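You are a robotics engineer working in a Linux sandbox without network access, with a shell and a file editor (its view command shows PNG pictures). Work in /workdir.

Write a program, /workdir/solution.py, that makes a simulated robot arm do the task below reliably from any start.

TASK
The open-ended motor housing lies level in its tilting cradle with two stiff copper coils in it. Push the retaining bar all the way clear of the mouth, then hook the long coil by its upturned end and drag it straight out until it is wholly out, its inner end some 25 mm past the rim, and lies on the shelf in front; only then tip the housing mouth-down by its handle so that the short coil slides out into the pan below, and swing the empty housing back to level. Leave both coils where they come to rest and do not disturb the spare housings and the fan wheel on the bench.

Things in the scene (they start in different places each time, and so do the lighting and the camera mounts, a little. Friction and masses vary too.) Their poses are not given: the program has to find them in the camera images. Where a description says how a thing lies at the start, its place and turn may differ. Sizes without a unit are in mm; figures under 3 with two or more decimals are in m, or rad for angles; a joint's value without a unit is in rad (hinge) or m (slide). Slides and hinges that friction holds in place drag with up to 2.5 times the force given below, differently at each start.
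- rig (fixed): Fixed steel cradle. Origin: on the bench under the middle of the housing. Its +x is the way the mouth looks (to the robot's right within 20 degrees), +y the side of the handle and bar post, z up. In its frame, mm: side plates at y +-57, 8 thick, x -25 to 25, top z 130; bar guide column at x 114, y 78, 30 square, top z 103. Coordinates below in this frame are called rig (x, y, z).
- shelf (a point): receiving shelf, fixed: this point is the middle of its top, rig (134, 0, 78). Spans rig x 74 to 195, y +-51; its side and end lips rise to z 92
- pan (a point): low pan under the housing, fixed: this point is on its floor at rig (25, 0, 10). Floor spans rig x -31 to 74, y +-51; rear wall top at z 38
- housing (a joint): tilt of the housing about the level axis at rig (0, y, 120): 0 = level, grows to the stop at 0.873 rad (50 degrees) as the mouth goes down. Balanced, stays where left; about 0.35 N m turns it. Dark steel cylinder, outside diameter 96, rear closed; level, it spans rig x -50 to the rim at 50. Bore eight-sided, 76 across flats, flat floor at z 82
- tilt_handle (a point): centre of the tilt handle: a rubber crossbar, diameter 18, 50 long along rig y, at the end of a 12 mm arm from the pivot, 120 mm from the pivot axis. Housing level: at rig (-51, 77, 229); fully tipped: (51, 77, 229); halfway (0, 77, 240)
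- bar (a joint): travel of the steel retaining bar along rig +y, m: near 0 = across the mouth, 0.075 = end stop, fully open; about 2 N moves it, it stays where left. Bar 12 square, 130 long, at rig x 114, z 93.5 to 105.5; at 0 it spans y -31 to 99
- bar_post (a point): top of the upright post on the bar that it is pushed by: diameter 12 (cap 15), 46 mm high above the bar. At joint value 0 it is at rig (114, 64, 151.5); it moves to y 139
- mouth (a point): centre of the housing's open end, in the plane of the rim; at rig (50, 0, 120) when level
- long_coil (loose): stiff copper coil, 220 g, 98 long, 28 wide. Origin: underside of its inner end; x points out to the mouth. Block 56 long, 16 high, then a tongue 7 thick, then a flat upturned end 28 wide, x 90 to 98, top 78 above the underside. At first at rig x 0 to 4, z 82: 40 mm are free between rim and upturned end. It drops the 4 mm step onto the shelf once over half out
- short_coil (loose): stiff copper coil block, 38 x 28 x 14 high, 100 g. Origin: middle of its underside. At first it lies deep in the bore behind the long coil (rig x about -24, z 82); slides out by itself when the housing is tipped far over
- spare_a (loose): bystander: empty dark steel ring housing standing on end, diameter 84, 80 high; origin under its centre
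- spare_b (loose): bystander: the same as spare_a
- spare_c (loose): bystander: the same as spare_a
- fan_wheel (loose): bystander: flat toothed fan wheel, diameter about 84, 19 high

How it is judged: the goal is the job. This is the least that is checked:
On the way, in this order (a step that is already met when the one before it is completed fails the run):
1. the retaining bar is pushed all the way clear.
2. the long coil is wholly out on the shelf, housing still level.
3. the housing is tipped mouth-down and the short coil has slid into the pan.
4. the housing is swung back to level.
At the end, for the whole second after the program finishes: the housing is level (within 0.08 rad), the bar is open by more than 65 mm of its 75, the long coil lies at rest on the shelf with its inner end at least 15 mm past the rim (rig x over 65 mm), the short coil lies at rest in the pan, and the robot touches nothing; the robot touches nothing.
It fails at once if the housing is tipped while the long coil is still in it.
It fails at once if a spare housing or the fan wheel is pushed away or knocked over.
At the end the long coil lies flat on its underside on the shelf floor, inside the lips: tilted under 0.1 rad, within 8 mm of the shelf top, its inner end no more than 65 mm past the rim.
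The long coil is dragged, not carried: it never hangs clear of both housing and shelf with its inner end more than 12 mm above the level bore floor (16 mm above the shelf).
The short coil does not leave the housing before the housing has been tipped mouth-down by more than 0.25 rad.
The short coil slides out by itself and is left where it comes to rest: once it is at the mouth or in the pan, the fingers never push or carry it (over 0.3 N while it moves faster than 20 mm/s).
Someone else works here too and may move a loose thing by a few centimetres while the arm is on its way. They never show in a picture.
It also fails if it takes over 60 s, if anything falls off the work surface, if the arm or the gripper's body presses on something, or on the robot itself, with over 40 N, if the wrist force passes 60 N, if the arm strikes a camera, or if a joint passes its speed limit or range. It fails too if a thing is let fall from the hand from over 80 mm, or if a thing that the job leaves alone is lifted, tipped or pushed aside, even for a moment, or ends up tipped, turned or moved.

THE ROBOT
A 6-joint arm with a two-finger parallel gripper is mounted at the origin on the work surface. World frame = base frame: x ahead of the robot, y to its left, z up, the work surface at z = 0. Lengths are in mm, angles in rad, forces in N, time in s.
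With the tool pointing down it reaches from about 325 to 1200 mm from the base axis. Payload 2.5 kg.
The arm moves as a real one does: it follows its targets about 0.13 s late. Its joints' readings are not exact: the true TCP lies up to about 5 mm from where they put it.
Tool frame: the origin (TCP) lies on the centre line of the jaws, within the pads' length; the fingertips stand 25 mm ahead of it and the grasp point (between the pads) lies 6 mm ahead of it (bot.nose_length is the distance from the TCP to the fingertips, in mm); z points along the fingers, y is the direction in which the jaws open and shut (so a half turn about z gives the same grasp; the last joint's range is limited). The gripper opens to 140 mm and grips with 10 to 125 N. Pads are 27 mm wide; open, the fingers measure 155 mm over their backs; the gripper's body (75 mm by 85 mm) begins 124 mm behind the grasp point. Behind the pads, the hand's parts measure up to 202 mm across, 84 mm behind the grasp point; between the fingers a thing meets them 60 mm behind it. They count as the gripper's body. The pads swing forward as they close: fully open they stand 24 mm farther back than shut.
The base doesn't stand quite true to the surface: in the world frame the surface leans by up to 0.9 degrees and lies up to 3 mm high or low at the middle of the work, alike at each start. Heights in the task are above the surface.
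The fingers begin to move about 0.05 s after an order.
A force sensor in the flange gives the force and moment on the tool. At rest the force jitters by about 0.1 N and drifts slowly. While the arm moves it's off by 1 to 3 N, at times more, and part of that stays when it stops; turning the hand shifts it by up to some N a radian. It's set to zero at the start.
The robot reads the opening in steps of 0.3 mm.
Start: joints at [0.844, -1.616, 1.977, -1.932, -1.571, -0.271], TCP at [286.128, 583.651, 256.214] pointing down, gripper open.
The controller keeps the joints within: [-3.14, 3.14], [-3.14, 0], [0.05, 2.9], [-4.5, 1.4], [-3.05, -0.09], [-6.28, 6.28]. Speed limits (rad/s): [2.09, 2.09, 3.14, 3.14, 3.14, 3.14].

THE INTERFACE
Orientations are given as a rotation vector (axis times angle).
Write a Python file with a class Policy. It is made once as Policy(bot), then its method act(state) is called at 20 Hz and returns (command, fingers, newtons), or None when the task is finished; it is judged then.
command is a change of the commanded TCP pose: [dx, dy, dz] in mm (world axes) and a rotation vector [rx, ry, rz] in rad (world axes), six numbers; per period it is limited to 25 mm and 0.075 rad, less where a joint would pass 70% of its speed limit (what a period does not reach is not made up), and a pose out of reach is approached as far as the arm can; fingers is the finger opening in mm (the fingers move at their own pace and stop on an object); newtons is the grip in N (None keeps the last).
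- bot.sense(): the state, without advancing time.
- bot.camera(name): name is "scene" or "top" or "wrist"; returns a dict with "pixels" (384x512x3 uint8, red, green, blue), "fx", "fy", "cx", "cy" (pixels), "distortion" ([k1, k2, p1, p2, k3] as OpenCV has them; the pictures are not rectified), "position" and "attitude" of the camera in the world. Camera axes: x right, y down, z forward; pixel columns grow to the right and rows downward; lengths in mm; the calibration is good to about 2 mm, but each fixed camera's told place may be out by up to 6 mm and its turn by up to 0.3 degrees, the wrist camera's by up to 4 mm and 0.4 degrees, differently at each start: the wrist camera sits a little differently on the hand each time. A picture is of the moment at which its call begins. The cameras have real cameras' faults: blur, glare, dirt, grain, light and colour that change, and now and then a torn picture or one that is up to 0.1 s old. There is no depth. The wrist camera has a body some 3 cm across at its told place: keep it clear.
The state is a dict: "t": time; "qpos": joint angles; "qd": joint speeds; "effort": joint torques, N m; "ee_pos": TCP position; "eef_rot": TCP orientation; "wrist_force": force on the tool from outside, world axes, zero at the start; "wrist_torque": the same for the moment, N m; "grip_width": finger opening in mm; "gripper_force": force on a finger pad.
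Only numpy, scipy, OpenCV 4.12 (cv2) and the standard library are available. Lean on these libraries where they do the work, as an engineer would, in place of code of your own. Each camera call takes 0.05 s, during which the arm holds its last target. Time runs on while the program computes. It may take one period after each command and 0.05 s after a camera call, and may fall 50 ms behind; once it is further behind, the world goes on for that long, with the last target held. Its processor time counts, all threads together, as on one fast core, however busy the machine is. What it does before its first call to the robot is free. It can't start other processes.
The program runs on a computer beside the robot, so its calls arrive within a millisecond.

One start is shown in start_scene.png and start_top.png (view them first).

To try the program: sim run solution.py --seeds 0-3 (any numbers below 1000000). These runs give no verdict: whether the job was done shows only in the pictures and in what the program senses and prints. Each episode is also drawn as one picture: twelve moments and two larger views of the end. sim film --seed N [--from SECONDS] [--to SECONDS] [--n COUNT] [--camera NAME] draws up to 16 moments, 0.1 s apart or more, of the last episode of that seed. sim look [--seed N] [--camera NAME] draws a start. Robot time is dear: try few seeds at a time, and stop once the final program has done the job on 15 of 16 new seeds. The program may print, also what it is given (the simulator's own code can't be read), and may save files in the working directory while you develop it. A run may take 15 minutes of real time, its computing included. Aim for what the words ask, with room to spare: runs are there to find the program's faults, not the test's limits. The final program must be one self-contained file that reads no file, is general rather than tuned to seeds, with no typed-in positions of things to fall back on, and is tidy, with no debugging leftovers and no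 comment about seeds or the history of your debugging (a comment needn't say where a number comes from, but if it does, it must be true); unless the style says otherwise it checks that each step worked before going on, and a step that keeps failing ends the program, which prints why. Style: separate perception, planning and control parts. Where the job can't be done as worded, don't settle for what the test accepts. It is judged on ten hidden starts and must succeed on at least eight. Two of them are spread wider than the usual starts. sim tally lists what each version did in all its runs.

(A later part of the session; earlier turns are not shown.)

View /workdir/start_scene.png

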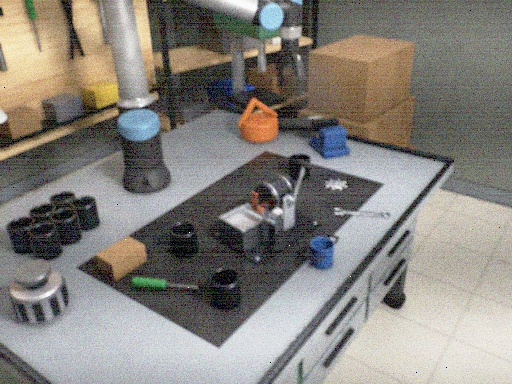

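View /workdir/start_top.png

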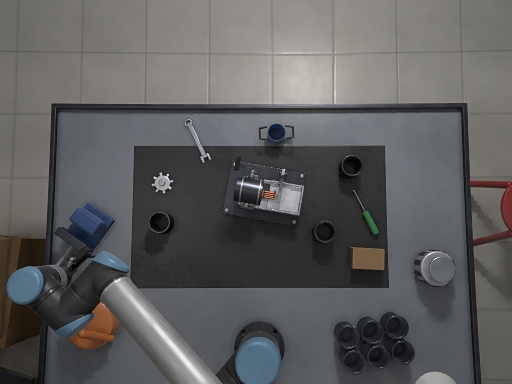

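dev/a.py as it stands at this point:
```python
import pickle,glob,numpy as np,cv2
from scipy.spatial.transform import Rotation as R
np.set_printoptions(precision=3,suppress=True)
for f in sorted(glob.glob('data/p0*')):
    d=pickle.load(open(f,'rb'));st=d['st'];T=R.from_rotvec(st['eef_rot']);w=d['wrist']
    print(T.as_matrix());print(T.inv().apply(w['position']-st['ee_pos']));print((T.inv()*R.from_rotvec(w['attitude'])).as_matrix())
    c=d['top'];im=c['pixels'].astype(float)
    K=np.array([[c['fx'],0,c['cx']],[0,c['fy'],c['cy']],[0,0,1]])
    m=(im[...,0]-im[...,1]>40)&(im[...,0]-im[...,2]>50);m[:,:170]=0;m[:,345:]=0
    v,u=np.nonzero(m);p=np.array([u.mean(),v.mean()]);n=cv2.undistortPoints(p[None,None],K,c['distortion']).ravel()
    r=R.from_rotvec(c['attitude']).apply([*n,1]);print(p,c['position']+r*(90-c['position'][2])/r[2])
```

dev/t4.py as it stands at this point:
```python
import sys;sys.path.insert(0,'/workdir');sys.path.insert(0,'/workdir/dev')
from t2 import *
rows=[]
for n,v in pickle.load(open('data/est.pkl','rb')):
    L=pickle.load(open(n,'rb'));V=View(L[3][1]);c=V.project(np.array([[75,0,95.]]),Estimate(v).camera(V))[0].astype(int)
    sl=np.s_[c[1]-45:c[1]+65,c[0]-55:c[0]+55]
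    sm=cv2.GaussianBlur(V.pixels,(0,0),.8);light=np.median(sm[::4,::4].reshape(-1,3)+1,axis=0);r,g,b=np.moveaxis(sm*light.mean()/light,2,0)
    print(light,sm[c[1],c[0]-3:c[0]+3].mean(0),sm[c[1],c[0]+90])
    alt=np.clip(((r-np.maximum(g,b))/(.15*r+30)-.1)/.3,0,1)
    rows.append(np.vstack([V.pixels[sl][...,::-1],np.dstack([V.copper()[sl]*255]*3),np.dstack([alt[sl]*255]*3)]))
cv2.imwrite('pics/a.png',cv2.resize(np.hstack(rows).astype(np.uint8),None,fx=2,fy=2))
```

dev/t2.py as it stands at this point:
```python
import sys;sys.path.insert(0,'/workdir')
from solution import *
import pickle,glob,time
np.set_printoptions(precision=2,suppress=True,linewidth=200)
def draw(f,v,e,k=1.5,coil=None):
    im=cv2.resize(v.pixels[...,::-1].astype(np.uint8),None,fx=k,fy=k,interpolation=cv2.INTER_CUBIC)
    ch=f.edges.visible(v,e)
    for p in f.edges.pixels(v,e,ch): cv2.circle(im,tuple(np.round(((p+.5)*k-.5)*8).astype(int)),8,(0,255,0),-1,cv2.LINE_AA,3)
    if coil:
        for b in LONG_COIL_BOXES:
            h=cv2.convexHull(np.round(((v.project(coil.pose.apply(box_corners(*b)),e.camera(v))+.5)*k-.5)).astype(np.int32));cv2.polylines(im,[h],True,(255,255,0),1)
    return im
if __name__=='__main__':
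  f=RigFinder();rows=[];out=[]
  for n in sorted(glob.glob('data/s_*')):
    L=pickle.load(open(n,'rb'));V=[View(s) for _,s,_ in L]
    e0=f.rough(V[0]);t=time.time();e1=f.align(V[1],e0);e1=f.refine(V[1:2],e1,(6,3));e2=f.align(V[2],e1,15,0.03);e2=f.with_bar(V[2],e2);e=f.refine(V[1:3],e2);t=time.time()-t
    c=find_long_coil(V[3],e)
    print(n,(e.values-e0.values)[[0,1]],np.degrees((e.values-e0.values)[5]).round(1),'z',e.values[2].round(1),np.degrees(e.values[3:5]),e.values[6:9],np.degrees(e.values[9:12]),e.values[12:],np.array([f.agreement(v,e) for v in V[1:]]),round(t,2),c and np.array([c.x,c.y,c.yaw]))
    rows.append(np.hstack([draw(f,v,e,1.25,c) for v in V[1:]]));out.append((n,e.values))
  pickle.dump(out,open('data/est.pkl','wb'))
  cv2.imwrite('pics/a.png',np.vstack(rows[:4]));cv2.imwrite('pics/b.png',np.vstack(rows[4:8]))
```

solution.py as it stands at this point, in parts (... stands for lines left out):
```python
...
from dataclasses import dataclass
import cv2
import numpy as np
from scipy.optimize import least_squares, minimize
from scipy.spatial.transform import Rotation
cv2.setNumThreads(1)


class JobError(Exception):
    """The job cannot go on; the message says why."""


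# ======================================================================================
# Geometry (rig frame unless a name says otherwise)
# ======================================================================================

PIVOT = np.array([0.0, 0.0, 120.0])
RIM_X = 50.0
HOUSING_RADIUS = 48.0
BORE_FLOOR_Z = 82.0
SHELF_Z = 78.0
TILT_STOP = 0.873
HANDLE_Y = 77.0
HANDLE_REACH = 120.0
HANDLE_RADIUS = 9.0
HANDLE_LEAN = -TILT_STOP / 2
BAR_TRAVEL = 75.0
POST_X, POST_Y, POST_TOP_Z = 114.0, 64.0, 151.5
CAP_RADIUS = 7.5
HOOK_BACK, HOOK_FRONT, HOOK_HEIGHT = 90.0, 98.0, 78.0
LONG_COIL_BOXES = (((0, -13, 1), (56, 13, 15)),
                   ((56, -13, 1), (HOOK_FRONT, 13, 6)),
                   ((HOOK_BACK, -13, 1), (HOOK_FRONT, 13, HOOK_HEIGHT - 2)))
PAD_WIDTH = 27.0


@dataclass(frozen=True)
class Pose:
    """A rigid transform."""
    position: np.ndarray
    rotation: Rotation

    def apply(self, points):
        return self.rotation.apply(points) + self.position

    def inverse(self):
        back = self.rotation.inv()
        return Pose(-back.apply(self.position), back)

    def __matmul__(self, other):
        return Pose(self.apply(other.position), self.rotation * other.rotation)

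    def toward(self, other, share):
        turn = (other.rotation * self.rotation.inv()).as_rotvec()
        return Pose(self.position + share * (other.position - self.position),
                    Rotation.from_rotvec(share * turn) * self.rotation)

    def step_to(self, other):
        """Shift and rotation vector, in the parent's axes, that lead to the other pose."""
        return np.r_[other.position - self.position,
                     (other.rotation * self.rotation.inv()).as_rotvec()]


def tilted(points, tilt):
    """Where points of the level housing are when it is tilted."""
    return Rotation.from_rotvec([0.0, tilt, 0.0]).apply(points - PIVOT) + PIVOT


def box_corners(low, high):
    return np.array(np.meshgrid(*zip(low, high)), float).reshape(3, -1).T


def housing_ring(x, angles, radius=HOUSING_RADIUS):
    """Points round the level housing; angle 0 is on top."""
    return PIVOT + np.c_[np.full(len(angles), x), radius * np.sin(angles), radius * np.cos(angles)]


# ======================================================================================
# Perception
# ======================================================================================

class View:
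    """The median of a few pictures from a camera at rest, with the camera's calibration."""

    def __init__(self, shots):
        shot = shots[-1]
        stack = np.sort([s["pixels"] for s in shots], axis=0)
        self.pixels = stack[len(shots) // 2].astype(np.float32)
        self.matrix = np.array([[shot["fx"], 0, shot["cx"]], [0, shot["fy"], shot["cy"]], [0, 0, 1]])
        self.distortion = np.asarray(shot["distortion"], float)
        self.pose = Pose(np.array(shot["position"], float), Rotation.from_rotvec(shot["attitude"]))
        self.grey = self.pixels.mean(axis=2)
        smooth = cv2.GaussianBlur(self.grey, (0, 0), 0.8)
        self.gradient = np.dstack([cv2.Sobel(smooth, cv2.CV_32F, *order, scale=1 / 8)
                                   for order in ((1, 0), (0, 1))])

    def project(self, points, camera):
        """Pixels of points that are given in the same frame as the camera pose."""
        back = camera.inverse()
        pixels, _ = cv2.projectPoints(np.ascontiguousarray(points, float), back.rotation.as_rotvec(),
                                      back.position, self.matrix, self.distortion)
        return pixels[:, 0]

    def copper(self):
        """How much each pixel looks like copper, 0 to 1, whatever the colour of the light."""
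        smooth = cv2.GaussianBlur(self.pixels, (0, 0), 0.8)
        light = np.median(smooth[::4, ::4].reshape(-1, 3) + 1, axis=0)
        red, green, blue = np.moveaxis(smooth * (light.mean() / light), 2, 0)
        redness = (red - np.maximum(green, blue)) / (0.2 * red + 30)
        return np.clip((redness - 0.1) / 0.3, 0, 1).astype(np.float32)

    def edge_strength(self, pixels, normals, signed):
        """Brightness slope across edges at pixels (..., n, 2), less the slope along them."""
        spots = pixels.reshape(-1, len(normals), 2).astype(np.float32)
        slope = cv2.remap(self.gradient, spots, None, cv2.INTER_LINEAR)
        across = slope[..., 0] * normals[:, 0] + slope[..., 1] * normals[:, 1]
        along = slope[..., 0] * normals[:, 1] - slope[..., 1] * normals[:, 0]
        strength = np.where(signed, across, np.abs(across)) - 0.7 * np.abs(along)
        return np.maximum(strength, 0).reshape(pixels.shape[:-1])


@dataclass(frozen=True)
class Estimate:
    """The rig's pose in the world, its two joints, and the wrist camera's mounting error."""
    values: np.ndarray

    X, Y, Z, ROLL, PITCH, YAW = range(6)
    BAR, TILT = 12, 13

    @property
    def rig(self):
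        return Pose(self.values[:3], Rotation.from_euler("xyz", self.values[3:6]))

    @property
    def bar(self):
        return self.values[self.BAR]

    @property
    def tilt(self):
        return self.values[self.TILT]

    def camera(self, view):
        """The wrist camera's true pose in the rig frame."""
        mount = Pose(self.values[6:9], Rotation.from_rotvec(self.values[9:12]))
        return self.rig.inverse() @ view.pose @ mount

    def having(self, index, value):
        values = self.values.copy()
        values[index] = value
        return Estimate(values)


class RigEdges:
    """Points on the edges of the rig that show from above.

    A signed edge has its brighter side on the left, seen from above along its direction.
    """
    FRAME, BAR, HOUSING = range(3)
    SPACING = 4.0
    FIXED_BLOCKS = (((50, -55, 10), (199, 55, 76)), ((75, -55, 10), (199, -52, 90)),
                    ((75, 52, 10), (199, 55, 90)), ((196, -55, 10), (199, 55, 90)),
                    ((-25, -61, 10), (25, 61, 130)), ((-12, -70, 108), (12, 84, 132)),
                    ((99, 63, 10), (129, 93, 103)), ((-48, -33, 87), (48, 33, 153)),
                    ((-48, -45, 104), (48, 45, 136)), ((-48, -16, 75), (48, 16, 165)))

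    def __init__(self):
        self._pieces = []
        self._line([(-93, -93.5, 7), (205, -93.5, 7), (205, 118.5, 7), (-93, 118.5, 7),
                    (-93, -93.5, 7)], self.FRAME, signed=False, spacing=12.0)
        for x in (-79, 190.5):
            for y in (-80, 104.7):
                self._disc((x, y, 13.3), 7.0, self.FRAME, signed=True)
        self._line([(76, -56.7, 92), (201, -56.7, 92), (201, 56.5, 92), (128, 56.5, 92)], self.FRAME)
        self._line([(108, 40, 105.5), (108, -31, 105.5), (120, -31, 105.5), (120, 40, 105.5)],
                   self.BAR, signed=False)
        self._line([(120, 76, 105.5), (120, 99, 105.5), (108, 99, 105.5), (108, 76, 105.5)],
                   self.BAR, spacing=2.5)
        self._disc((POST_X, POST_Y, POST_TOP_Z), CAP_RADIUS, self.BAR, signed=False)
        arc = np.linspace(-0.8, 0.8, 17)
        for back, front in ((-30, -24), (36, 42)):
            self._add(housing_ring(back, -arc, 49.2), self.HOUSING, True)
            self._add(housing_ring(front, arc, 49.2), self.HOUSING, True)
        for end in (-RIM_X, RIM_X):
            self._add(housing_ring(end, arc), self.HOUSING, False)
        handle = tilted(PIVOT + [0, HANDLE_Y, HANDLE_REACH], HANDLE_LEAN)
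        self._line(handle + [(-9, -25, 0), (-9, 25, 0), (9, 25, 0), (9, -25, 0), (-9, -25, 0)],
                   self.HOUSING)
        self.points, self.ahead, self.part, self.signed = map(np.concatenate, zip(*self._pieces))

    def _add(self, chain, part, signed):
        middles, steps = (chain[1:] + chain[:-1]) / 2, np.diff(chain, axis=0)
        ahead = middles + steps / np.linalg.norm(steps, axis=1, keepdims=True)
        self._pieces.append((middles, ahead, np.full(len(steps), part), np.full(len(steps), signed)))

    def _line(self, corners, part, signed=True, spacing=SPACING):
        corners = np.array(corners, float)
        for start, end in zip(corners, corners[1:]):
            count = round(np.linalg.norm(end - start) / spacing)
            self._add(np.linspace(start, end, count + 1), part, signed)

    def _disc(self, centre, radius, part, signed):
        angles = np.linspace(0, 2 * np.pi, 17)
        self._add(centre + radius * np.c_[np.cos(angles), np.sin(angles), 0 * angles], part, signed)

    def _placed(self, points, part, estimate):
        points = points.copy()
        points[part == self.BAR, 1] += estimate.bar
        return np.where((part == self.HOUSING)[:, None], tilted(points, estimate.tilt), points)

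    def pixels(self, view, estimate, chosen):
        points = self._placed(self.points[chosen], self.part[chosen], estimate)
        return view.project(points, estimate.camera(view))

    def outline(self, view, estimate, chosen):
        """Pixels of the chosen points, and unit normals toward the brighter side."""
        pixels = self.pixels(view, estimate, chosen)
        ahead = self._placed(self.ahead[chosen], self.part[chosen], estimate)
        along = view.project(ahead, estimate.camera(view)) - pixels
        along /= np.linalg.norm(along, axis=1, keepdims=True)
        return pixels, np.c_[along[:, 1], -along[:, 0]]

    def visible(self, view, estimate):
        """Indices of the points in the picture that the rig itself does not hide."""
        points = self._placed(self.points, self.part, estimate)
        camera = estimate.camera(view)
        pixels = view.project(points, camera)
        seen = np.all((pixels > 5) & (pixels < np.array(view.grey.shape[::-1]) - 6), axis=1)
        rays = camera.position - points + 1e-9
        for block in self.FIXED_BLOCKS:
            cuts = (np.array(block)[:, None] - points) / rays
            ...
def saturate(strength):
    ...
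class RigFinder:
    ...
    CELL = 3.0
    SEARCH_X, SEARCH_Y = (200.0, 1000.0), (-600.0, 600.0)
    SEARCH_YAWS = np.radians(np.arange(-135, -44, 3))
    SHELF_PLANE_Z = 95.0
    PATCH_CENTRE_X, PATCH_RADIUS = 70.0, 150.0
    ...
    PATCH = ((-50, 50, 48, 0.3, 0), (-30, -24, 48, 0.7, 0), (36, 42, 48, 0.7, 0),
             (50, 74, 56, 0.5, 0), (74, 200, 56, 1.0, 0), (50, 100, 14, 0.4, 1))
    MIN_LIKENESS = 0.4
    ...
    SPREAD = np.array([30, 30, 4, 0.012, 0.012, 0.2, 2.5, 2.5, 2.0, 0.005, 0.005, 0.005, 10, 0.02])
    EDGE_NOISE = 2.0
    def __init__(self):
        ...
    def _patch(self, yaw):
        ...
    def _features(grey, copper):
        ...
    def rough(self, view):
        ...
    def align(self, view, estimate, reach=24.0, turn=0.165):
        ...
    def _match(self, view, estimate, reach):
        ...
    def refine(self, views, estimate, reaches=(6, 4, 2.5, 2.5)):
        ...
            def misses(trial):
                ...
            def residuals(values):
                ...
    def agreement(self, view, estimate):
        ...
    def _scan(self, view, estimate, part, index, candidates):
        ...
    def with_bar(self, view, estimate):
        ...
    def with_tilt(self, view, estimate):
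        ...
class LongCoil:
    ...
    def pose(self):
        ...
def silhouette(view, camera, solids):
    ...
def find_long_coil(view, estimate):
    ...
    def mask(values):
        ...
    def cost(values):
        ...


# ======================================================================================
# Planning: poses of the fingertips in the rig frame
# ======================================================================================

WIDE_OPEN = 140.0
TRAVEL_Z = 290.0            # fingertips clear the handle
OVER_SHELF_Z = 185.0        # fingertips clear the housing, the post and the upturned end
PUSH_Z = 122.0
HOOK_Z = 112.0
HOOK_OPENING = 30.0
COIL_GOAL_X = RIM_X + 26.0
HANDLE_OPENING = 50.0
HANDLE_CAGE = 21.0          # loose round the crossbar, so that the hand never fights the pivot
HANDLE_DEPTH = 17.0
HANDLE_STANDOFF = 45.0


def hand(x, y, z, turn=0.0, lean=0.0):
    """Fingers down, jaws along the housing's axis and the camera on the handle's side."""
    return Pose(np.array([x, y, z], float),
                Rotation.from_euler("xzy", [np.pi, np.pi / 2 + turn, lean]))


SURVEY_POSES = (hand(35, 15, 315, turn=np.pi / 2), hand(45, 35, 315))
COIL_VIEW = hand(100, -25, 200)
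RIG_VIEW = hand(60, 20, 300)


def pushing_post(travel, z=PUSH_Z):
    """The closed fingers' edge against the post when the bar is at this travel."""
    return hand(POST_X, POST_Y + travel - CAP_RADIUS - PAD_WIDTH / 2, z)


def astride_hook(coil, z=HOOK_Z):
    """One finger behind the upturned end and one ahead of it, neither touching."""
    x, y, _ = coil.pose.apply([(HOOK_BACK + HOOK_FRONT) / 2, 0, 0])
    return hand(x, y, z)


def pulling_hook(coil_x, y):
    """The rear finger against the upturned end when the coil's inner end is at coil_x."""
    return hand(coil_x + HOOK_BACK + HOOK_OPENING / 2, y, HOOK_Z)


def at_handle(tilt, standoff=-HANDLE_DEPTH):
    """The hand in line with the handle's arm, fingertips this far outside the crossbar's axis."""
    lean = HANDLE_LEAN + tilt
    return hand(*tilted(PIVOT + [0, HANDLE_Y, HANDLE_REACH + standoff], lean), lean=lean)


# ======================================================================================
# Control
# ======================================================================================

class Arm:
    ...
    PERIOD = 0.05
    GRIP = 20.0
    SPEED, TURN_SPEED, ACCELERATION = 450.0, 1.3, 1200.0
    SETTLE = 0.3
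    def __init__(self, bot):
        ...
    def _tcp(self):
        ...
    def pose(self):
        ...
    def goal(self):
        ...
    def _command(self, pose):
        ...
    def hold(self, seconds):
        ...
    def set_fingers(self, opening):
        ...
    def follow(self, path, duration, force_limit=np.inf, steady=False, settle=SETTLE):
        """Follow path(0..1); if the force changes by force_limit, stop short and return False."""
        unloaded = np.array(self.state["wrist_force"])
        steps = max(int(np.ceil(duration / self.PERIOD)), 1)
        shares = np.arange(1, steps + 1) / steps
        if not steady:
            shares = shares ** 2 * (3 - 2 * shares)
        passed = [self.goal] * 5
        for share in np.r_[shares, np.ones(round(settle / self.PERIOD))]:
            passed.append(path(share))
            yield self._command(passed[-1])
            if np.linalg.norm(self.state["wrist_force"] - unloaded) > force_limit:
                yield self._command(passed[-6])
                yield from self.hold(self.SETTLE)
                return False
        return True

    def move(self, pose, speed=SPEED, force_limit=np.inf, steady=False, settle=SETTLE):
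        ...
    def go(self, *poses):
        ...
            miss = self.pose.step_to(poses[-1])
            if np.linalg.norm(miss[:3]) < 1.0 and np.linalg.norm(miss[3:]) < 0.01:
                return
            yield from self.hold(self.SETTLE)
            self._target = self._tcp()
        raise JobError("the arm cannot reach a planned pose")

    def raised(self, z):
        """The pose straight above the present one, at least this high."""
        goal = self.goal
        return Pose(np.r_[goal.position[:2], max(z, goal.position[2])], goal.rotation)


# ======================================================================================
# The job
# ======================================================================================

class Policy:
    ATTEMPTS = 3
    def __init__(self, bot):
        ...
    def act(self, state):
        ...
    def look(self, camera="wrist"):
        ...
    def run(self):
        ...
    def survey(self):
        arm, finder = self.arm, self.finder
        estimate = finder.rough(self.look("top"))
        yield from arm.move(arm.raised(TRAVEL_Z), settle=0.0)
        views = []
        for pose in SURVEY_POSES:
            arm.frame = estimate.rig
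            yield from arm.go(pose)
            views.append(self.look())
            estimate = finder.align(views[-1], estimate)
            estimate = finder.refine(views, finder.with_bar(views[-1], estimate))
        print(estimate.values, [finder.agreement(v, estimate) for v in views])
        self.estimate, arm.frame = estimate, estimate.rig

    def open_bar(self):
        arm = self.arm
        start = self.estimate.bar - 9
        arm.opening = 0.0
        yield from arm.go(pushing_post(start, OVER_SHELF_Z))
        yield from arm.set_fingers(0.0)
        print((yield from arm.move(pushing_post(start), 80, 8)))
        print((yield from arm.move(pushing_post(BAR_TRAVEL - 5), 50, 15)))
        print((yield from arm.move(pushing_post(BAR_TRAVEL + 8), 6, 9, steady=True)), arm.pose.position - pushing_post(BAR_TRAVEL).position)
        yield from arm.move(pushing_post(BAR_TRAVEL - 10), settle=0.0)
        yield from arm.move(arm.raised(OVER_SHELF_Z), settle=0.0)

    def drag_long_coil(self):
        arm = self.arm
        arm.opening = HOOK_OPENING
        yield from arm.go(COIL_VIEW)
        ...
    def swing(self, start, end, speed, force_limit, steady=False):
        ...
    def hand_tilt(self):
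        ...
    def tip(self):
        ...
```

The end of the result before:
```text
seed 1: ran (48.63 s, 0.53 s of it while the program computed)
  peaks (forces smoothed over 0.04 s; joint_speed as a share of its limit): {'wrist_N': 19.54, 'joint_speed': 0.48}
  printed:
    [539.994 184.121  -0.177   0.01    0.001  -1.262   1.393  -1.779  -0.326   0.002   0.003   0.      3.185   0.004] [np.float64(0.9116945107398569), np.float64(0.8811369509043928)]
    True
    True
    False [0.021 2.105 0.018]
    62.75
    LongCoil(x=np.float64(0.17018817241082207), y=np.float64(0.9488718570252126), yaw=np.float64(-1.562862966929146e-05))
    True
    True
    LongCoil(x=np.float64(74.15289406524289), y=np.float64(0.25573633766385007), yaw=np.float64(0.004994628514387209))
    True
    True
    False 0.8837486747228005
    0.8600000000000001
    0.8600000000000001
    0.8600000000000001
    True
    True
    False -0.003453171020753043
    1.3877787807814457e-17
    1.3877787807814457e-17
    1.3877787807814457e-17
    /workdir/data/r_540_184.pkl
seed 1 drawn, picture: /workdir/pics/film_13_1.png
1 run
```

```bash
cd /workdir; cat > dev/show.py <<'E'
import sys;sys.path.insert(0,'/workdir');sys.path.insert(0,'/workdir/dev')
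from t2 import *
log,views,v=pickle.load(open(sys.argv[1],'rb'));e=Estimate(v);inv=e.rig.inverse()
ims=[View(s).pixels[...,::-1].astype(np.uint8) for n,s,_,_ in views if n=='wrist'][2:]
while len(ims)%3: ims.append(0*ims[0])
cv2.imwrite('pics/a.png',np.vstack([np.hstack(ims[i:i+3]) for i in range(0,len(ims),3)]))
t=np.array([l[0] for l in log]);P=np.array([inv.apply(l[1]+Rotation.from_rotvec(l[2]).apply([0,0,25])) for l in log]);F=inv.rotation.apply([l[3] for l in log]);W=np.array([l[4:6] for l in log])
im=np.full((900,1800,3),255,np.uint8);k=1800/t[-1]
for s in range(int(t[-1])+1): cv2.line(im,(int(s*k),0),(int(s*k),900),(225,)*3);cv2.putText(im,str(s),(int(s*k),12),0,.4,(0,0,0))
for f in range(-25,26,5): cv2.line(im,(0,650-f*10),(1800,650-f*10),(225,)*3);cv2.putText(im,str(f),(0,650-f*10),0,.4,(0,0,0))
for i,c in enumerate([(0,0,255),(0,160,0),(255,0,0)]):
    cv2.polylines(im,[np.c_[t*k,320-P[:,i]*.9].astype(np.int32)],0,c);cv2.polylines(im,[np.c_[t*k,650-F[:,i]*10].astype(np.int32)],0,c)
cv2.polylines(im,[np.c_[t*k,320-W[:,0]*.9].astype(np.int32)],0,(0,0,0));cv2.polylines(im,[np.c_[t*k,650-W[:,1]*10].astype(np.int32)],0,(0,0,0))
cv2.imwrite('pics/b.png',im)
if len(sys.argv)>2:
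    for i in np.flatnonzero((t>float(sys.argv[2]))&(t<float(sys.argv[3]))): print(round(t[i],2),P[i],F[i],W[i])
E
python3 dev/show.py data/r_540_184.pkl
```

View /workdir/pics/a.png

View /workdir/pics/b.png

View /workdir/pics/film_13_1.png

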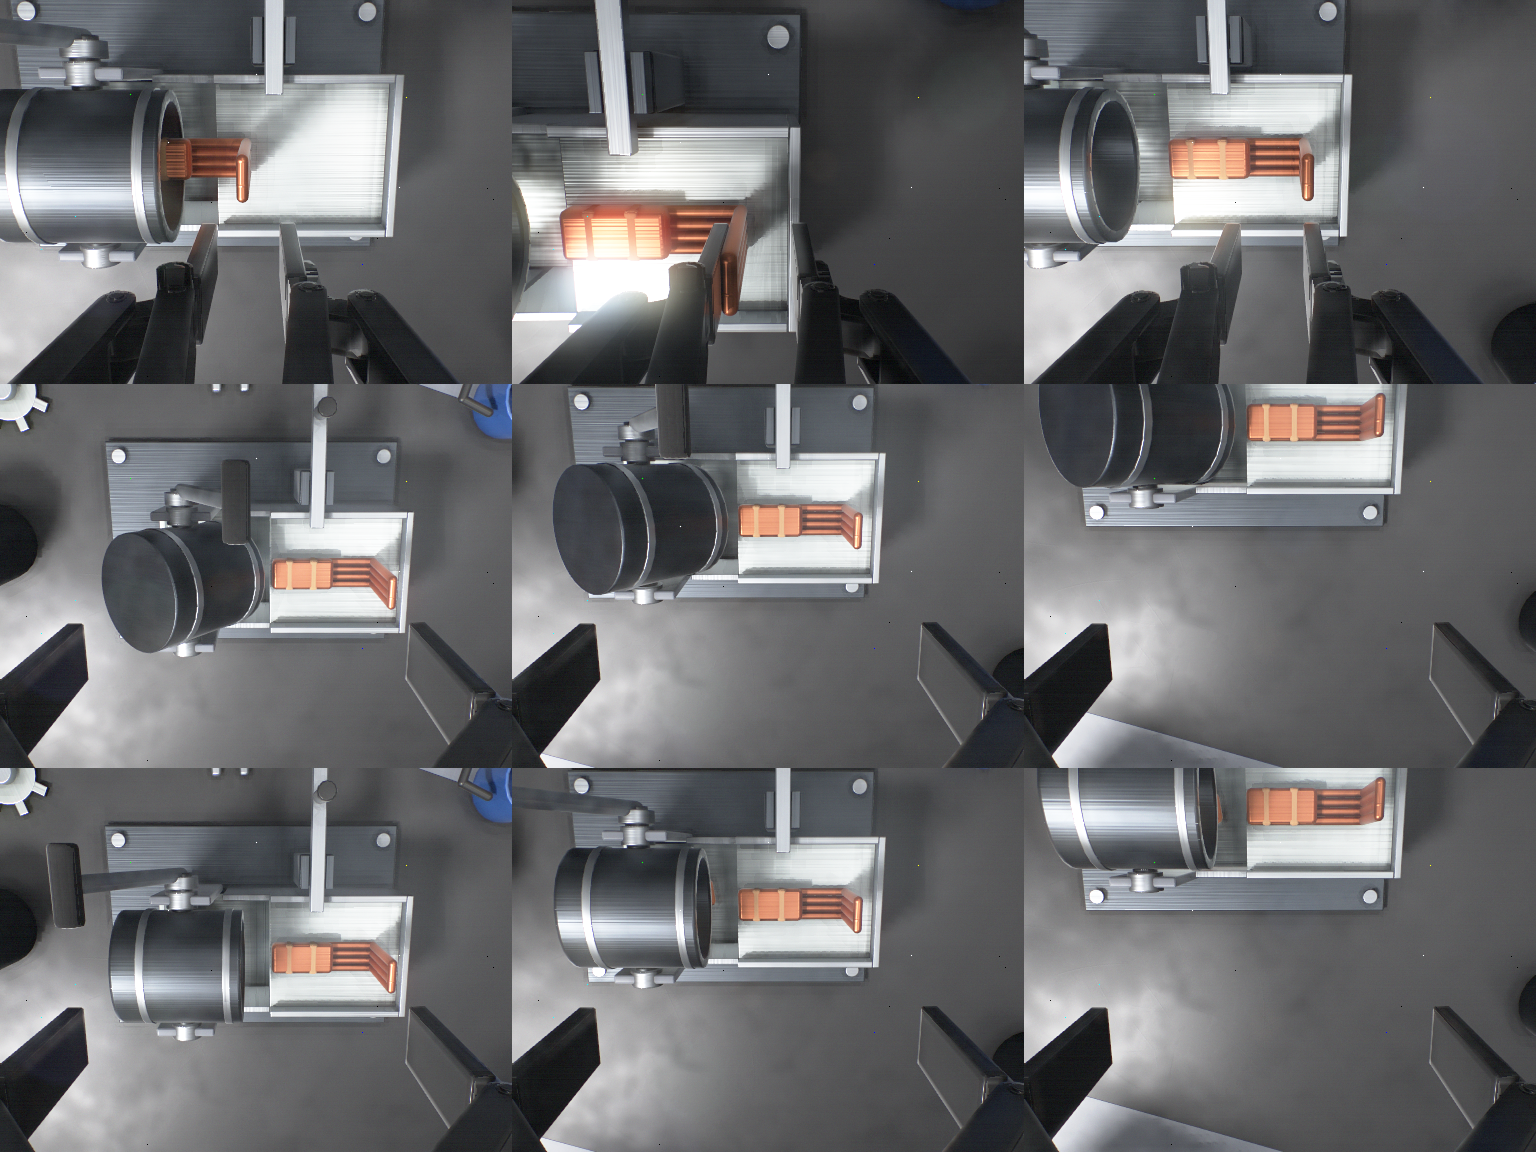

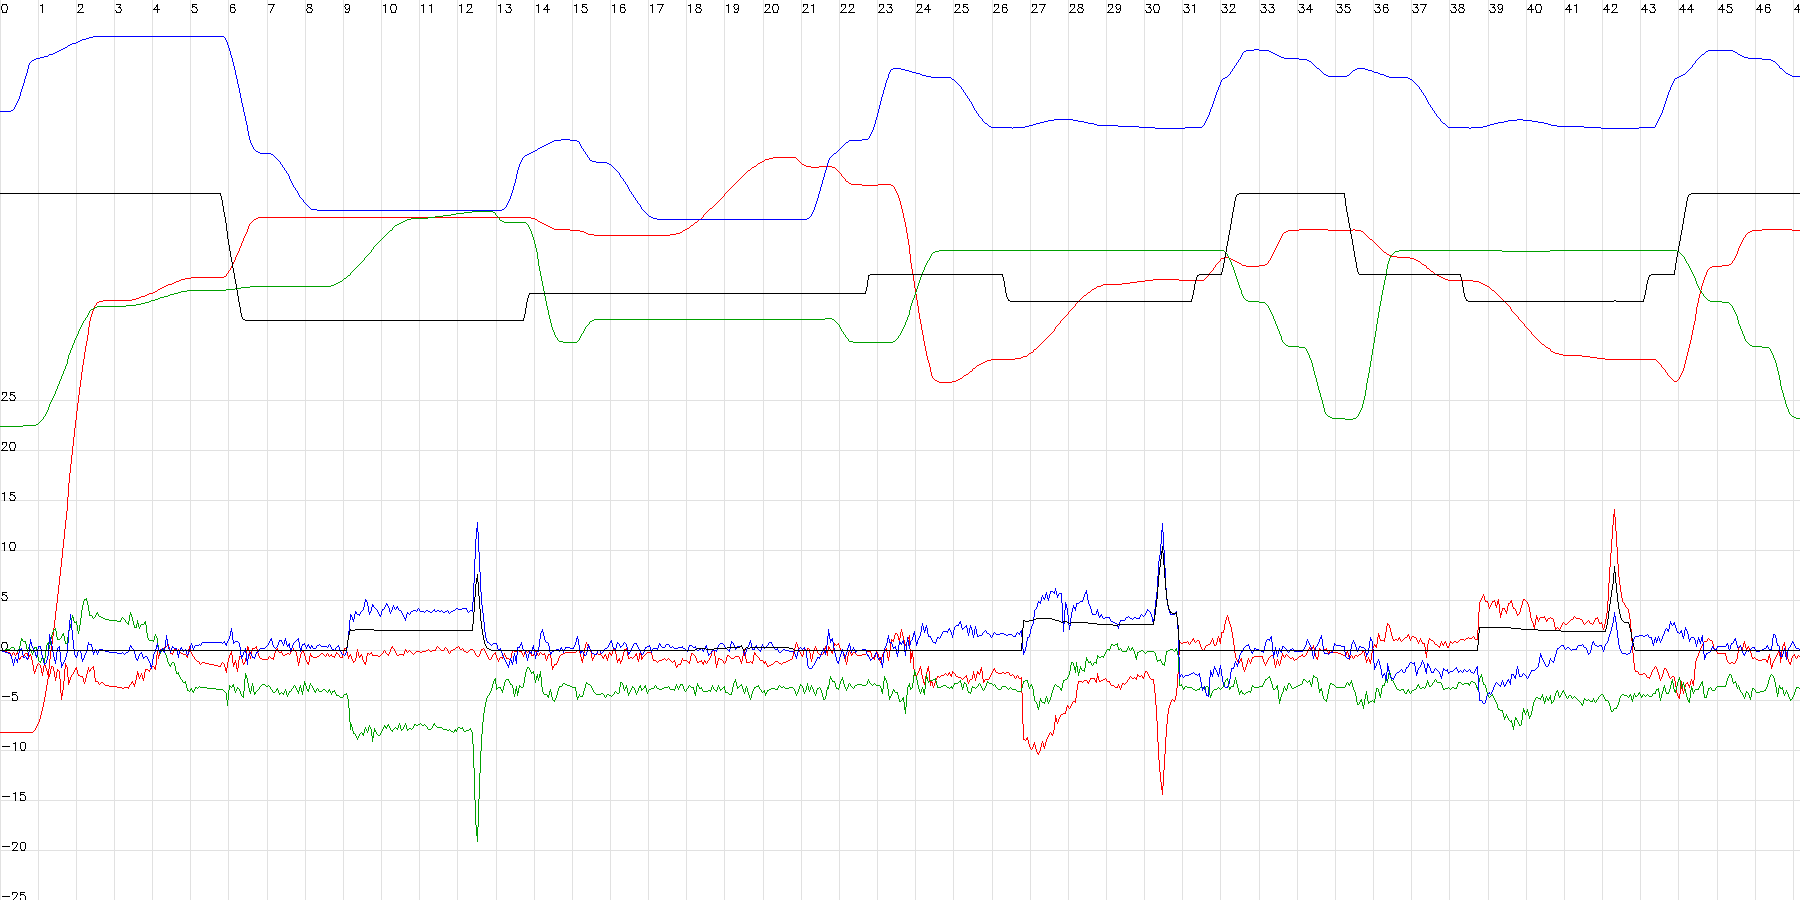

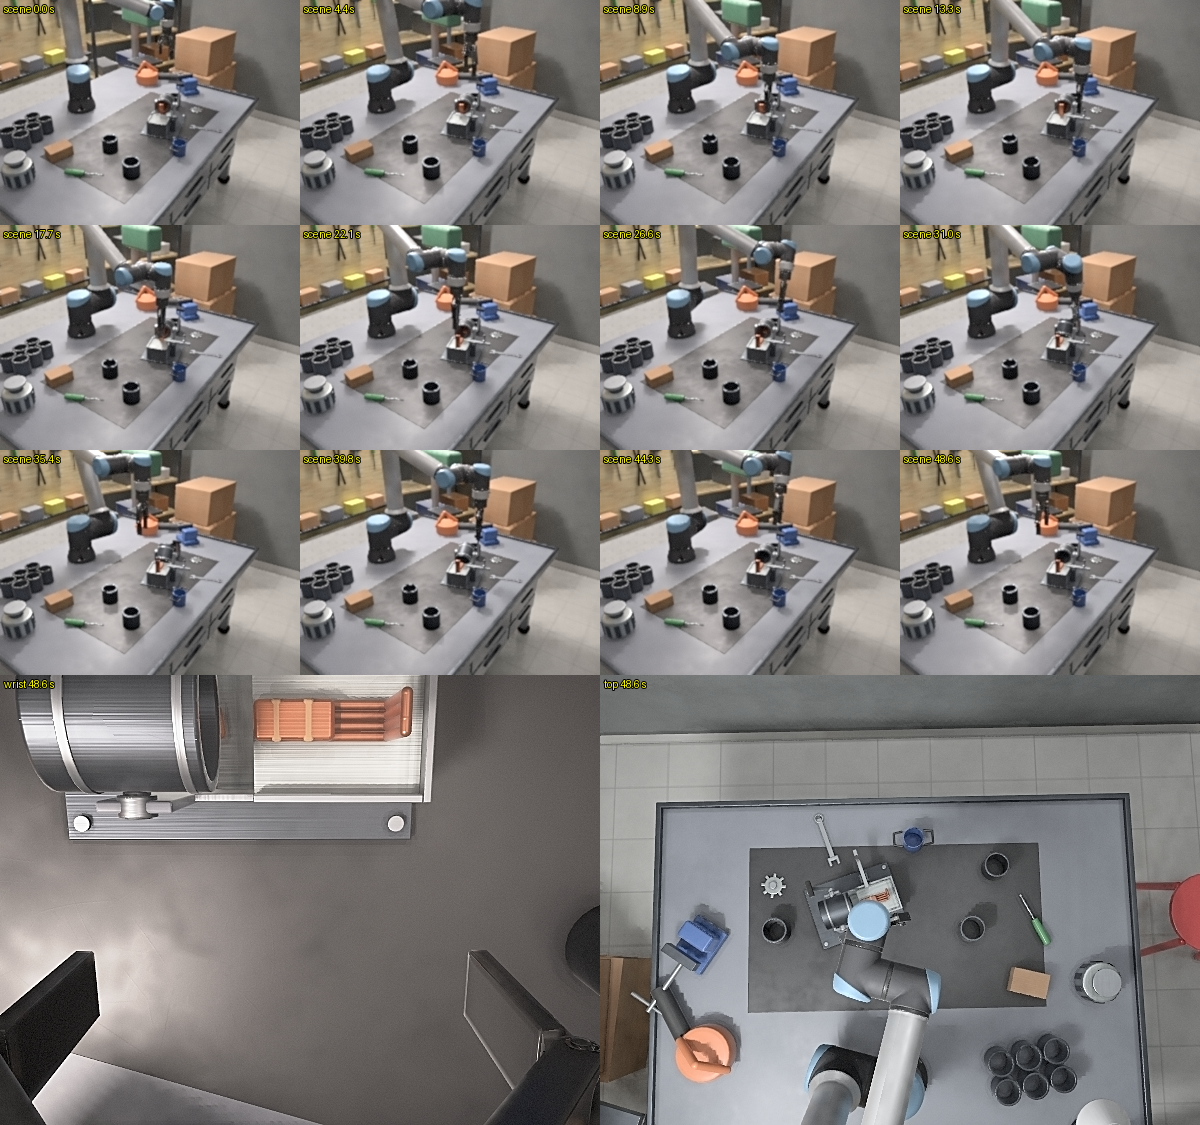

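```bash
cd /workdir; python3 - <<'E'
s=open('solution.py').read()
s=s[:s.index('# ======================================================================================\n# The job')]
a=s.index('@dataclass(frozen=True)\nclass LongCoil');b=s.index('# ======================================================================================\n# Planning')
s=s[:a]+'''@dataclass(frozen=True)
class LongCoil:
    """Where the long coil lies: its inner end and its turn in the rig frame."""
    x: float
    y: float
    yaw: float = 0.0

    @property
    def pose(self):
        floor = BORE_FLOOR_Z if self.x < RIM_X / 2 else SHELF_Z
        return Pose(np.array([self.x, self.y, floor]), Rotation.from_rotvec([0, 0, self.yaw]))

    @property
    def hook(self):
        """The x and y of the upturned end's middle."""
        return self.pose.apply([(HOOK_BACK + HOOK_FRONT) / 2, 0, 0])[:2]

    @property
    def solids(self):
        pose = self.pose
        return [pose.apply(corners) for corners in LONG_COIL_SOLIDS]


def silhouette(view, camera, solids):
    """Mask of the convex solids, each given by its corner points."""
    mask = np.zeros(view.grey.shape, np.uint8)
    for points in solids:
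        hull = cv2.convexHull(np.round(view.project(points, camera) * 8).astype(np.int32))
        cv2.fillConvexPoly(mask, hull, 1, shift=3)
    return mask


def housing_solid(tilt):
    around = np.linspace(0, 2 * np.pi, 32)
    return tilted(np.vstack([housing_ring(x, around) for x in (-RIM_X, RIM_X + 2)]), tilt)


def find_long_coil(view, estimate):
    """Fit the coil's silhouette to the copper outside the housing; None if it does not fit."""
    camera = estimate.camera(view)
    clear = 1 - silhouette(view, camera, [housing_solid(estimate.tilt)])
    votes = (view.copper() - 0.5) * clear

    def coil(values):
        return LongCoil(values[0], values[1], values[2] / 100)

    def cost(values):
        covered = silhouette(view, camera, coil(values).solids)
        return -cv2.mean(votes, covered)[0] * cv2.countNonZero(covered)

    start = min(((x, y, 0.0) for x in range(-24, 100, 6) for y in (-20, 0, 20)), key=cost)
    fit = minimize(cost, start, method="Nelder-Mead", options=dict(
        initial_simplex=start + np.vstack([np.zeros(3), 5 * np.eye(3)]), xatol=0.3, fatol=3,
        maxfev=120))
    area = np.count_nonzero(silhouette(view, camera, coil(fit.x).solids) & clear)
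    return coil(fit.x) if area > 300 and -fit.fun > 0.1 * area else None


def copper_in_pan(view, estimate, long_coil):
    """Area of copper, in square mm, that shows in the pan between housing and shelf."""
    camera = estimate.camera(view)
    pan = box_corners(*PAN_SPACE)
    covers = silhouette(view, camera, [housing_solid(estimate.tilt), box_corners(*SHELF_BOX)])
    covers |= cv2.dilate(silhouette(view, camera, long_coil.solids), np.ones((11, 11), np.uint8))
    copper = silhouette(view, camera, [pan]) & (covers == 0) & (view.copper() > 0.7)
    copper = cv2.morphologyEx(copper, cv2.MORPH_OPEN, np.ones((3, 3), np.uint8))
    pixel = np.linalg.norm(camera.position - pan.mean(axis=0)) / view.matrix[0, 0]
    return cv2.countNonZero(copper) * pixel ** 2


'''+s[b:]
a=s.index('LONG_COIL_BOXES = ');b=s.index('PAD_WIDTH = ')
s=s[:a]+'''PAN_SPACE = ((-31, -51, 10), (74, 51, 24))
SHELF_BOX = ((74, -56, 74), (200, 56, SHELF_Z))
'''+s[b:]
s=s.replace('''def housing_ring(''','''# The long coil as it looks, in its own frame: block, tongue and upturned end.
LONG_COIL_SOLIDS = (box_corners((0, -13, 1), (56, 13, 15)),
                    box_corners((56, -13, 1), (HOOK_FRONT, 13, 6)),
                    box_corners((HOOK_BACK, -13, 1), (HOOK_FRONT, 13, HOOK_HEIGHT - 2)))


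def housing_ring(''')
s=s.replace("HANDLE_RADIUS = 9.0\n","")
s=s.replace('''SURVEY_POSES = (hand(35, 15, 315, turn=np.pi / 2), hand(45, 35, 315))
COIL_VIEW = hand(100, -25, 200)
RIG_VIEW = hand(60, 20, 300)
''','''SURVEY_VIEWS = (hand(35, 15, 315, turn=np.pi / 2), hand(45, 35, 315))
RIG_VIEW = hand(70, 25, 300)
PAN_VIEWS = (hand(170, -35, 220), hand(250, -35, 220), hand(90, -35, 220))
''')
s=s.replace('''    x, y, _ = coil.pose.apply([(HOOK_BACK + HOOK_FRONT) / 2, 0, 0])
    return hand(x, y, z)''','''    return hand(*coil.hook, z)''')
s=s.replace('''def pulling_hook(coil_x, y):
    """The rear finger against the upturned end when the coil's inner end is at coil_x."""
    return hand(coil_x + HOOK_BACK + HOOK_OPENING / 2, y, HOOK_Z)''','''def pulling_hook(coil):
    """The rear finger against the upturned end of a coil that lies straight."""
    return hand(coil.x + HOOK_BACK + HOOK_OPENING / 2, coil.y, HOOK_Z)''')
s=s.replace('''lean), lean=lean)
''','''lean), lean=lean)


def handle_tilt(pose):
    """The tilt at which the handle's arm points at these fingertips."""
    x, _, z = pose.position - PIVOT
    return np.arctan2(x, z) - HANDLE_LEAN
''')
s=s.replace("COIL_GOAL_X = RIM_X + 26.0","COIL_GOAL_X = RIM_X + 27.0").replace("OVER_SHELF_Z = 185.0","OVER_SHELF_Z = 180.0")
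s+='''# ======================================================================================
# The job
# ======================================================================================

class Policy:
    """Runs the steps in order. A step returns None when it has worked, else what went wrong."""
    ATTEMPTS = 3
    TIME_LIMIT = 58.5
    TIPPING_TIME = 17.0
    SLIDE_TIME = 0.8
    MIN_AGREEMENT = 0.55
    MIN_BAR = BAR_TRAVEL - 3
    MIN_COIL_X = RIM_X + 21
    MAX_LEVEL_TILT = 0.035
    MIN_PAN_COPPER = 40.0
    BUMP_FORCE, STOP_FORCE, JAM_FORCE = 9.0, 10.0, 22.0

    def __init__(self, bot):
        self.finder = RigFinder()
        self.bot = bot
        self.arm = Arm(bot)
        self.estimate = None
        self.coil = None
        self.has_handle = False
        self.commands = self.run()

    def act(self, state):
        self.arm.state = state
        try:
            if state["t"] > self.TIME_LIMIT:
                raise JobError("out of time")
            return next(self.commands, None)
        except JobError as error:
            print(f"Stopped: {error}")
            return None

    def run(self):
        for step in (self.spot_rig, self.survey_rig, self.open_bar, self.drag_long_coil):
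            yield from self.attempt(step)
        # The tipped housing hides the pan, so the short coil is looked for once it is level again.
        while True:
            yield from self.attempt(self.tip_housing)
            yield from self.attempt(self.level_housing)
            if (yield from self.sees_short_coil()):
                break
            if self.arm.state["t"] + self.TIPPING_TIME > self.TIME_LIMIT:
                raise JobError("the short coil does not show in the pan; no time to tip again")
            print("The short coil does not show in the pan; tipping again")
        print(f"Done: bar open {self.estimate.bar:.0f} mm, long coil {self.coil.x - RIM_X:.0f} mm "
              f"past the rim, short coil in the pan, tilt {self.estimate.tilt:.2f} rad")

    def attempt(self, step):
        for _ in range(self.ATTEMPTS):
            fault = yield from step()
            if fault is None:
                return
            print(f"{step.__name__}: {fault}")
        raise JobError(f"{step.__name__} keeps failing: {fault}")

    # ---- looking ----

    def look(self, camera="wrist"):
        return View([self.bot.camera(camera) for _ in range(3)])

    def spot_rig(self):
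        self.estimate = self.finder.rough(self.look("top"))
        if self.estimate is None:
            yield from self.arm.hold(0.5)
            return "the rig does not show in the top picture"
        return None

    def survey_rig(self):
        arm, finder, estimate = self.arm, self.finder, self.estimate
        yield from arm.move(arm.raised(TRAVEL_Z), settle=0.0)
        views = []
        for pose in SURVEY_VIEWS:
            arm.frame = estimate.rig
            yield from arm.go(pose)
            views.append(self.look())
            estimate = finder.align(views[-1], estimate)
            estimate = finder.refine(views, finder.with_bar(views[-1], estimate))
        agreement = min(finder.agreement(view, estimate) for view in views)
        if agreement < self.MIN_AGREEMENT:
            return f"only {agreement:.0%} of the rig's edges match the wrist pictures"
        self.estimate, arm.frame = estimate, estimate.rig
        return None

    def inspect(self):
        """Rise above the rig and measure the bar, the tilt and the long coil."""
        arm = self.arm
        yield from arm.move(arm.raised(OVER_SHELF_Z), settle=0.0)
        arm.opening = min(arm.opening, HANDLE_OPENING)
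        yield from arm.move(RIG_VIEW, settle=0.0)
        yield from arm.set_fingers(WIDE_OPEN)
        yield from arm.go(RIG_VIEW)
        view = self.look()
        self.estimate = self.finder.with_tilt(view, self.finder.with_bar(view, self.estimate))
        self.coil = find_long_coil(view, self.estimate) or find_long_coil(self.look(), self.estimate)

    def sees_short_coil(self):
        for pose in PAN_VIEWS:
            yield from self.arm.go(pose)
            if copper_in_pan(self.look(), self.estimate, self.coil) > self.MIN_PAN_COPPER:
                return True
        return False

    # ---- the bar ----

    def open_bar(self):
        arm = self.arm
        start = self.estimate.bar - 8
        arm.opening = 0.0
        yield from arm.go(pushing_post(start, OVER_SHELF_Z))
        yield from arm.set_fingers(0.0)
        if (yield from arm.move(pushing_post(start), 80, self.BUMP_FORCE)):
            if (yield from arm.move(pushing_post(BAR_TRAVEL - 4), 50, self.JAM_FORCE)):
                yield from arm.move(pushing_post(BAR_TRAVEL + 8), 6, self.STOP_FORCE, steady=True)
            yield from arm.move(arm.shifted([0, -10, 0]), settle=0.0)
        yield from self.inspect()
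        if self.estimate.bar < self.MIN_BAR:
            return f"the bar is open by only {self.estimate.bar:.0f} mm"
        return None

    # ---- the long coil ----

    def hover_over_hook(self):
        """Go above the upturned end and look again until it is right under the fingers."""
        self.arm.opening = HOOK_OPENING
        for _ in range(self.ATTEMPTS):
            expected = self.coil
            if expected is None:
                break
            yield from self.arm.go(astride_hook(expected, OVER_SHELF_Z))
            self.coil = find_long_coil(self.look(), self.estimate)
            if self.coil is not None and np.linalg.norm(self.coil.hook - expected.hook) < 4:
                return True
        return False

    def drag_long_coil(self):
        arm = self.arm
        if (yield from self.hover_over_hook()):
            yield from arm.set_fingers(HOOK_OPENING)
            if (yield from arm.move(astride_hook(self.coil), 70, self.BUMP_FORCE)):
                goal = LongCoil(COIL_GOAL_X, self.coil.hook[1])
                yield from arm.move(pulling_hook(goal), 45, self.JAM_FORCE)
                slack = (HOOK_OPENING - (HOOK_FRONT - HOOK_BACK)) / 2
                yield from arm.move(arm.shifted([-slack, 0, 0]), settle=0.1)
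        yield from self.inspect()
        return self.long_coil_fault()

    def long_coil_fault(self):
        if self.coil is None:
            return "the long coil does not show in the picture"
        if self.coil.x < self.MIN_COIL_X:
            return f"the long coil's inner end is only at rig x {self.coil.x:.0f} mm"
        return None

    # ---- the housing ----

    def take_handle(self):
        arm, tilt = self.arm, self.estimate.tilt
        if not self.has_handle:
            arm.opening = HANDLE_OPENING
            yield from arm.go(arm.raised(TRAVEL_Z), at_handle(tilt, HANDLE_STANDOFF))
            if (yield from arm.move(at_handle(tilt), 80, self.BUMP_FORCE, settle=0.15)):
                yield from arm.set_fingers(HANDLE_CAGE)
                self.has_handle = True
        return self.has_handle

    def leave_handle(self):
        yield from self.arm.set_fingers(HANDLE_OPENING)
        yield from self.arm.move(at_handle(handle_tilt(self.arm.goal), HANDLE_STANDOFF), settle=0.0)
        self.has_handle = False

    def swing(self, end, speed, force_limit, steady=False):
        start = handle_tilt(self.arm.goal)
        duration = abs(end - start) / speed * (1.0 if steady else 1.5)
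        return (yield from self.arm.follow(lambda share: at_handle(start + share * (end - start)),
                                           duration, force_limit, steady))

    def swing_to_stop(self, stop, way):
        """Swing most of the way, then creep; True if the stop is felt where it should be."""
        if not (yield from self.swing(stop - way * 0.035, 0.5, self.JAM_FORCE)):
            return False
        return not (yield from self.swing(stop + way * 0.08, 0.06, self.STOP_FORCE, steady=True))

    def tip_housing(self):
        fault = self.long_coil_fault()
        if fault is not None:
            raise JobError(f"not safe to tip: {fault}")
        if (yield from self.take_handle()) and (yield from self.swing_to_stop(TILT_STOP, +1)):
            yield from self.arm.hold(self.SLIDE_TIME)
            return None
        yield from self.leave_handle()
        yield from self.inspect()
        if self.estimate.tilt < TILT_STOP - 0.05:
            return f"the housing is tipped by only {self.estimate.tilt:.2f} rad"
        return None

    def level_housing(self):
        if (yield from self.take_handle()):
            yield from self.swing_to_stop(0.0, -1)
        yield from self.leave_handle()
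        yield from self.inspect()
        if abs(self.estimate.tilt) > self.MAX_LEVEL_TILT:
            return f"the housing is still tipped by {self.estimate.tilt:.2f} rad"
        fault = self.long_coil_fault()
        if fault is not None:
            raise JobError(f"after levelling, {fault}")
        return None
'''
s=s.replace('''        yield from arm.move(arm.raised(OVER_SHELF_Z), settle=0.0)
        arm.opening = min(arm.opening, HANDLE_OPENING)
        yield from arm.move(RIG_VIEW, settle=0.0)
        yield from arm.set_fingers(WIDE_OPEN)
        yield from arm.go(RIG_VIEW)
''','''        yield from arm.move(arm.raised(TRAVEL_Z), settle=0.0)
        arm.opening = WIDE_OPEN
        yield from arm.go(RIG_VIEW)
''')
s=s.replace('''    def raised(self, z):
        """The pose straight above the present one, at least this high."""
        goal = self.goal
        return Pose(np.r_[goal.position[:2], max(z, goal.position[2])], goal.rotation)
''','''    def shifted(self, shift):
        return Pose(self.goal.position + shift, self.goal.rotation)

    def raised(self, z):
        """The pose straight above the present one, at least this high."""
        return self.shifted([0, 0, max(z - self.goal.position[2], 0)])
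''')
s=s.replace("TRAVEL_Z = 290.0 ","TRAVEL_Z = 270.0 ")
s=s.replace('''                yield self._command(passed[-6])
''','''                # The arm runs late: a target from a moment ago takes the load off.
                yield self._command(passed[-6])
''')
open('solution.py','w').write(s)
t=open('dev/t2.py').read().replace("for b in LONG_COIL_BOXES","for b in coil.solids").replace("coil.pose.apply(box_corners(*b))","b");open('dev/t2.py','w').write(t)
E
cat >> dev/tail.py <<'E'
    def swing_to_stop(s, stop, way):
        r = yield from super().swing_to_stop(stop, way)
        print('  stop', r, round(handle_tilt(s.arm.pose) - stop, 3), round(s.arm.state['t'], 1)); return r
    def inspect(s):
        yield from super().inspect()
        print('  inspect', round(s.arm.state['t'], 1), s.estimate.values[12:], s.coil and np.array([s.coil.x, s.coil.y, s.coil.yaw]))
_fl, _cp, _ag = find_long_coil, copper_in_pan, RigFinder.agreement
def copper_in_pan(*a):
    r = _cp(*a); print('  pan', round(r)); return r
def _a(*a):
    r = _ag(*a); print('  agree', round(r, 2)); return r
RigFinder.agreement = _a
E
cat solution.py dev/tail.py > dev/dbg.py; sim run dev/dbg.py --seeds 0,2,4
```

```text
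seed 0: ran (27.11 s, 0.76 s of it while the program computed)
  peaks (forces smoothed over 0.04 s; joint_speed as a share of its limit): {'wrist_N': 15.89, 'joint_speed': 0.43}
  printed:
      agree 0.84
      agree 0.83
      inspect 15.3 [74.75  0.01] [ 1.966 -2.395  0.042]
      inspect 23.9 [74.75  0.01] None
    drag_long_coil: the long coil does not show in the picture
      inspect 24.7 [74.75  0.01] None
    drag_long_coil: the long coil does not show in the picture
      inspect 25.4 [74.75  0.01] None
    drag_long_coil: the long coil does not show in the picture
    Stopped: drag_long_coil keeps failing: the long coil does not show in the picture
    /workdir/data/r_594_-57.pkl
seed 2: ran (40.46 s, 0.71 s of it while the program computed)
  peaks (forces smoothed over 0.04 s; joint_speed as a share of its limit): {'wrist_N': 19.54, 'joint_speed': 0.43}
  printed:
      agree 0.87
      agree 0.87
      inspect 14.9 [76.25  0.  ] [ 0.717 -0.896  0.015]
      inspect 23.7 [76.25  0.  ] [75.936 -0.849  0.014]
      stop True 0.001 30.7
      stop True -0.002 35.6
      inspect 37.7 [76.25  0.  ] [76.801 -0.692  0.008]
      pan 382
    Done: bar open 76 mm, long coil 27 mm past the rim, short coil in the pan, tilt 0.00 rad
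    /workdir/data/r_471_147.pkl
seed 4: ran (43.04 s, 0.69 s of it while the program computed)
  peaks (forces smoothed over 0.04 s; joint_speed as a share of its limit): {'wrist_N': 24.32, 'joint_speed': 0.43}
  printed:
      agree 0.88
      agree 0.83
      inspect 15.4 [74.75 -0.02] [ 0.155 -0.443  0.012]
      inspect 24.1 [74.75 -0.02] [75.729 -0.542  0.012]
      stop False -0.875 27.8
      inspect 29.9 [74.75 -0.01] [75.841 -0.849  0.011]
    tip_housing: the housing is tipped by only -0.01 rad
      stop False -0.866 33.7
      inspect 35.7 [74.75 -0.01] [75.945 -0.739  0.009]
    tip_housing: the housing is tipped by only -0.01 rad
      stop False -0.866 39.5
      inspect 41.5 [74.75 -0.01] [75.941 -0.752  0.009]
    tip_housing: the housing is tipped by only -0.01 rad
    Stopped: tip_housing keeps failing: the housing is tipped by only -0.01 rad
    /workdir/data/r_580_-37.pkl
seed 0 drawn, picture: /workdir/pics/film_16_0.png
seed 2 drawn, picture: /workdir/pics/film_16_2.png
seed 4 drawn, picture: /workdir/pics/film_16_4.png
3 run
```

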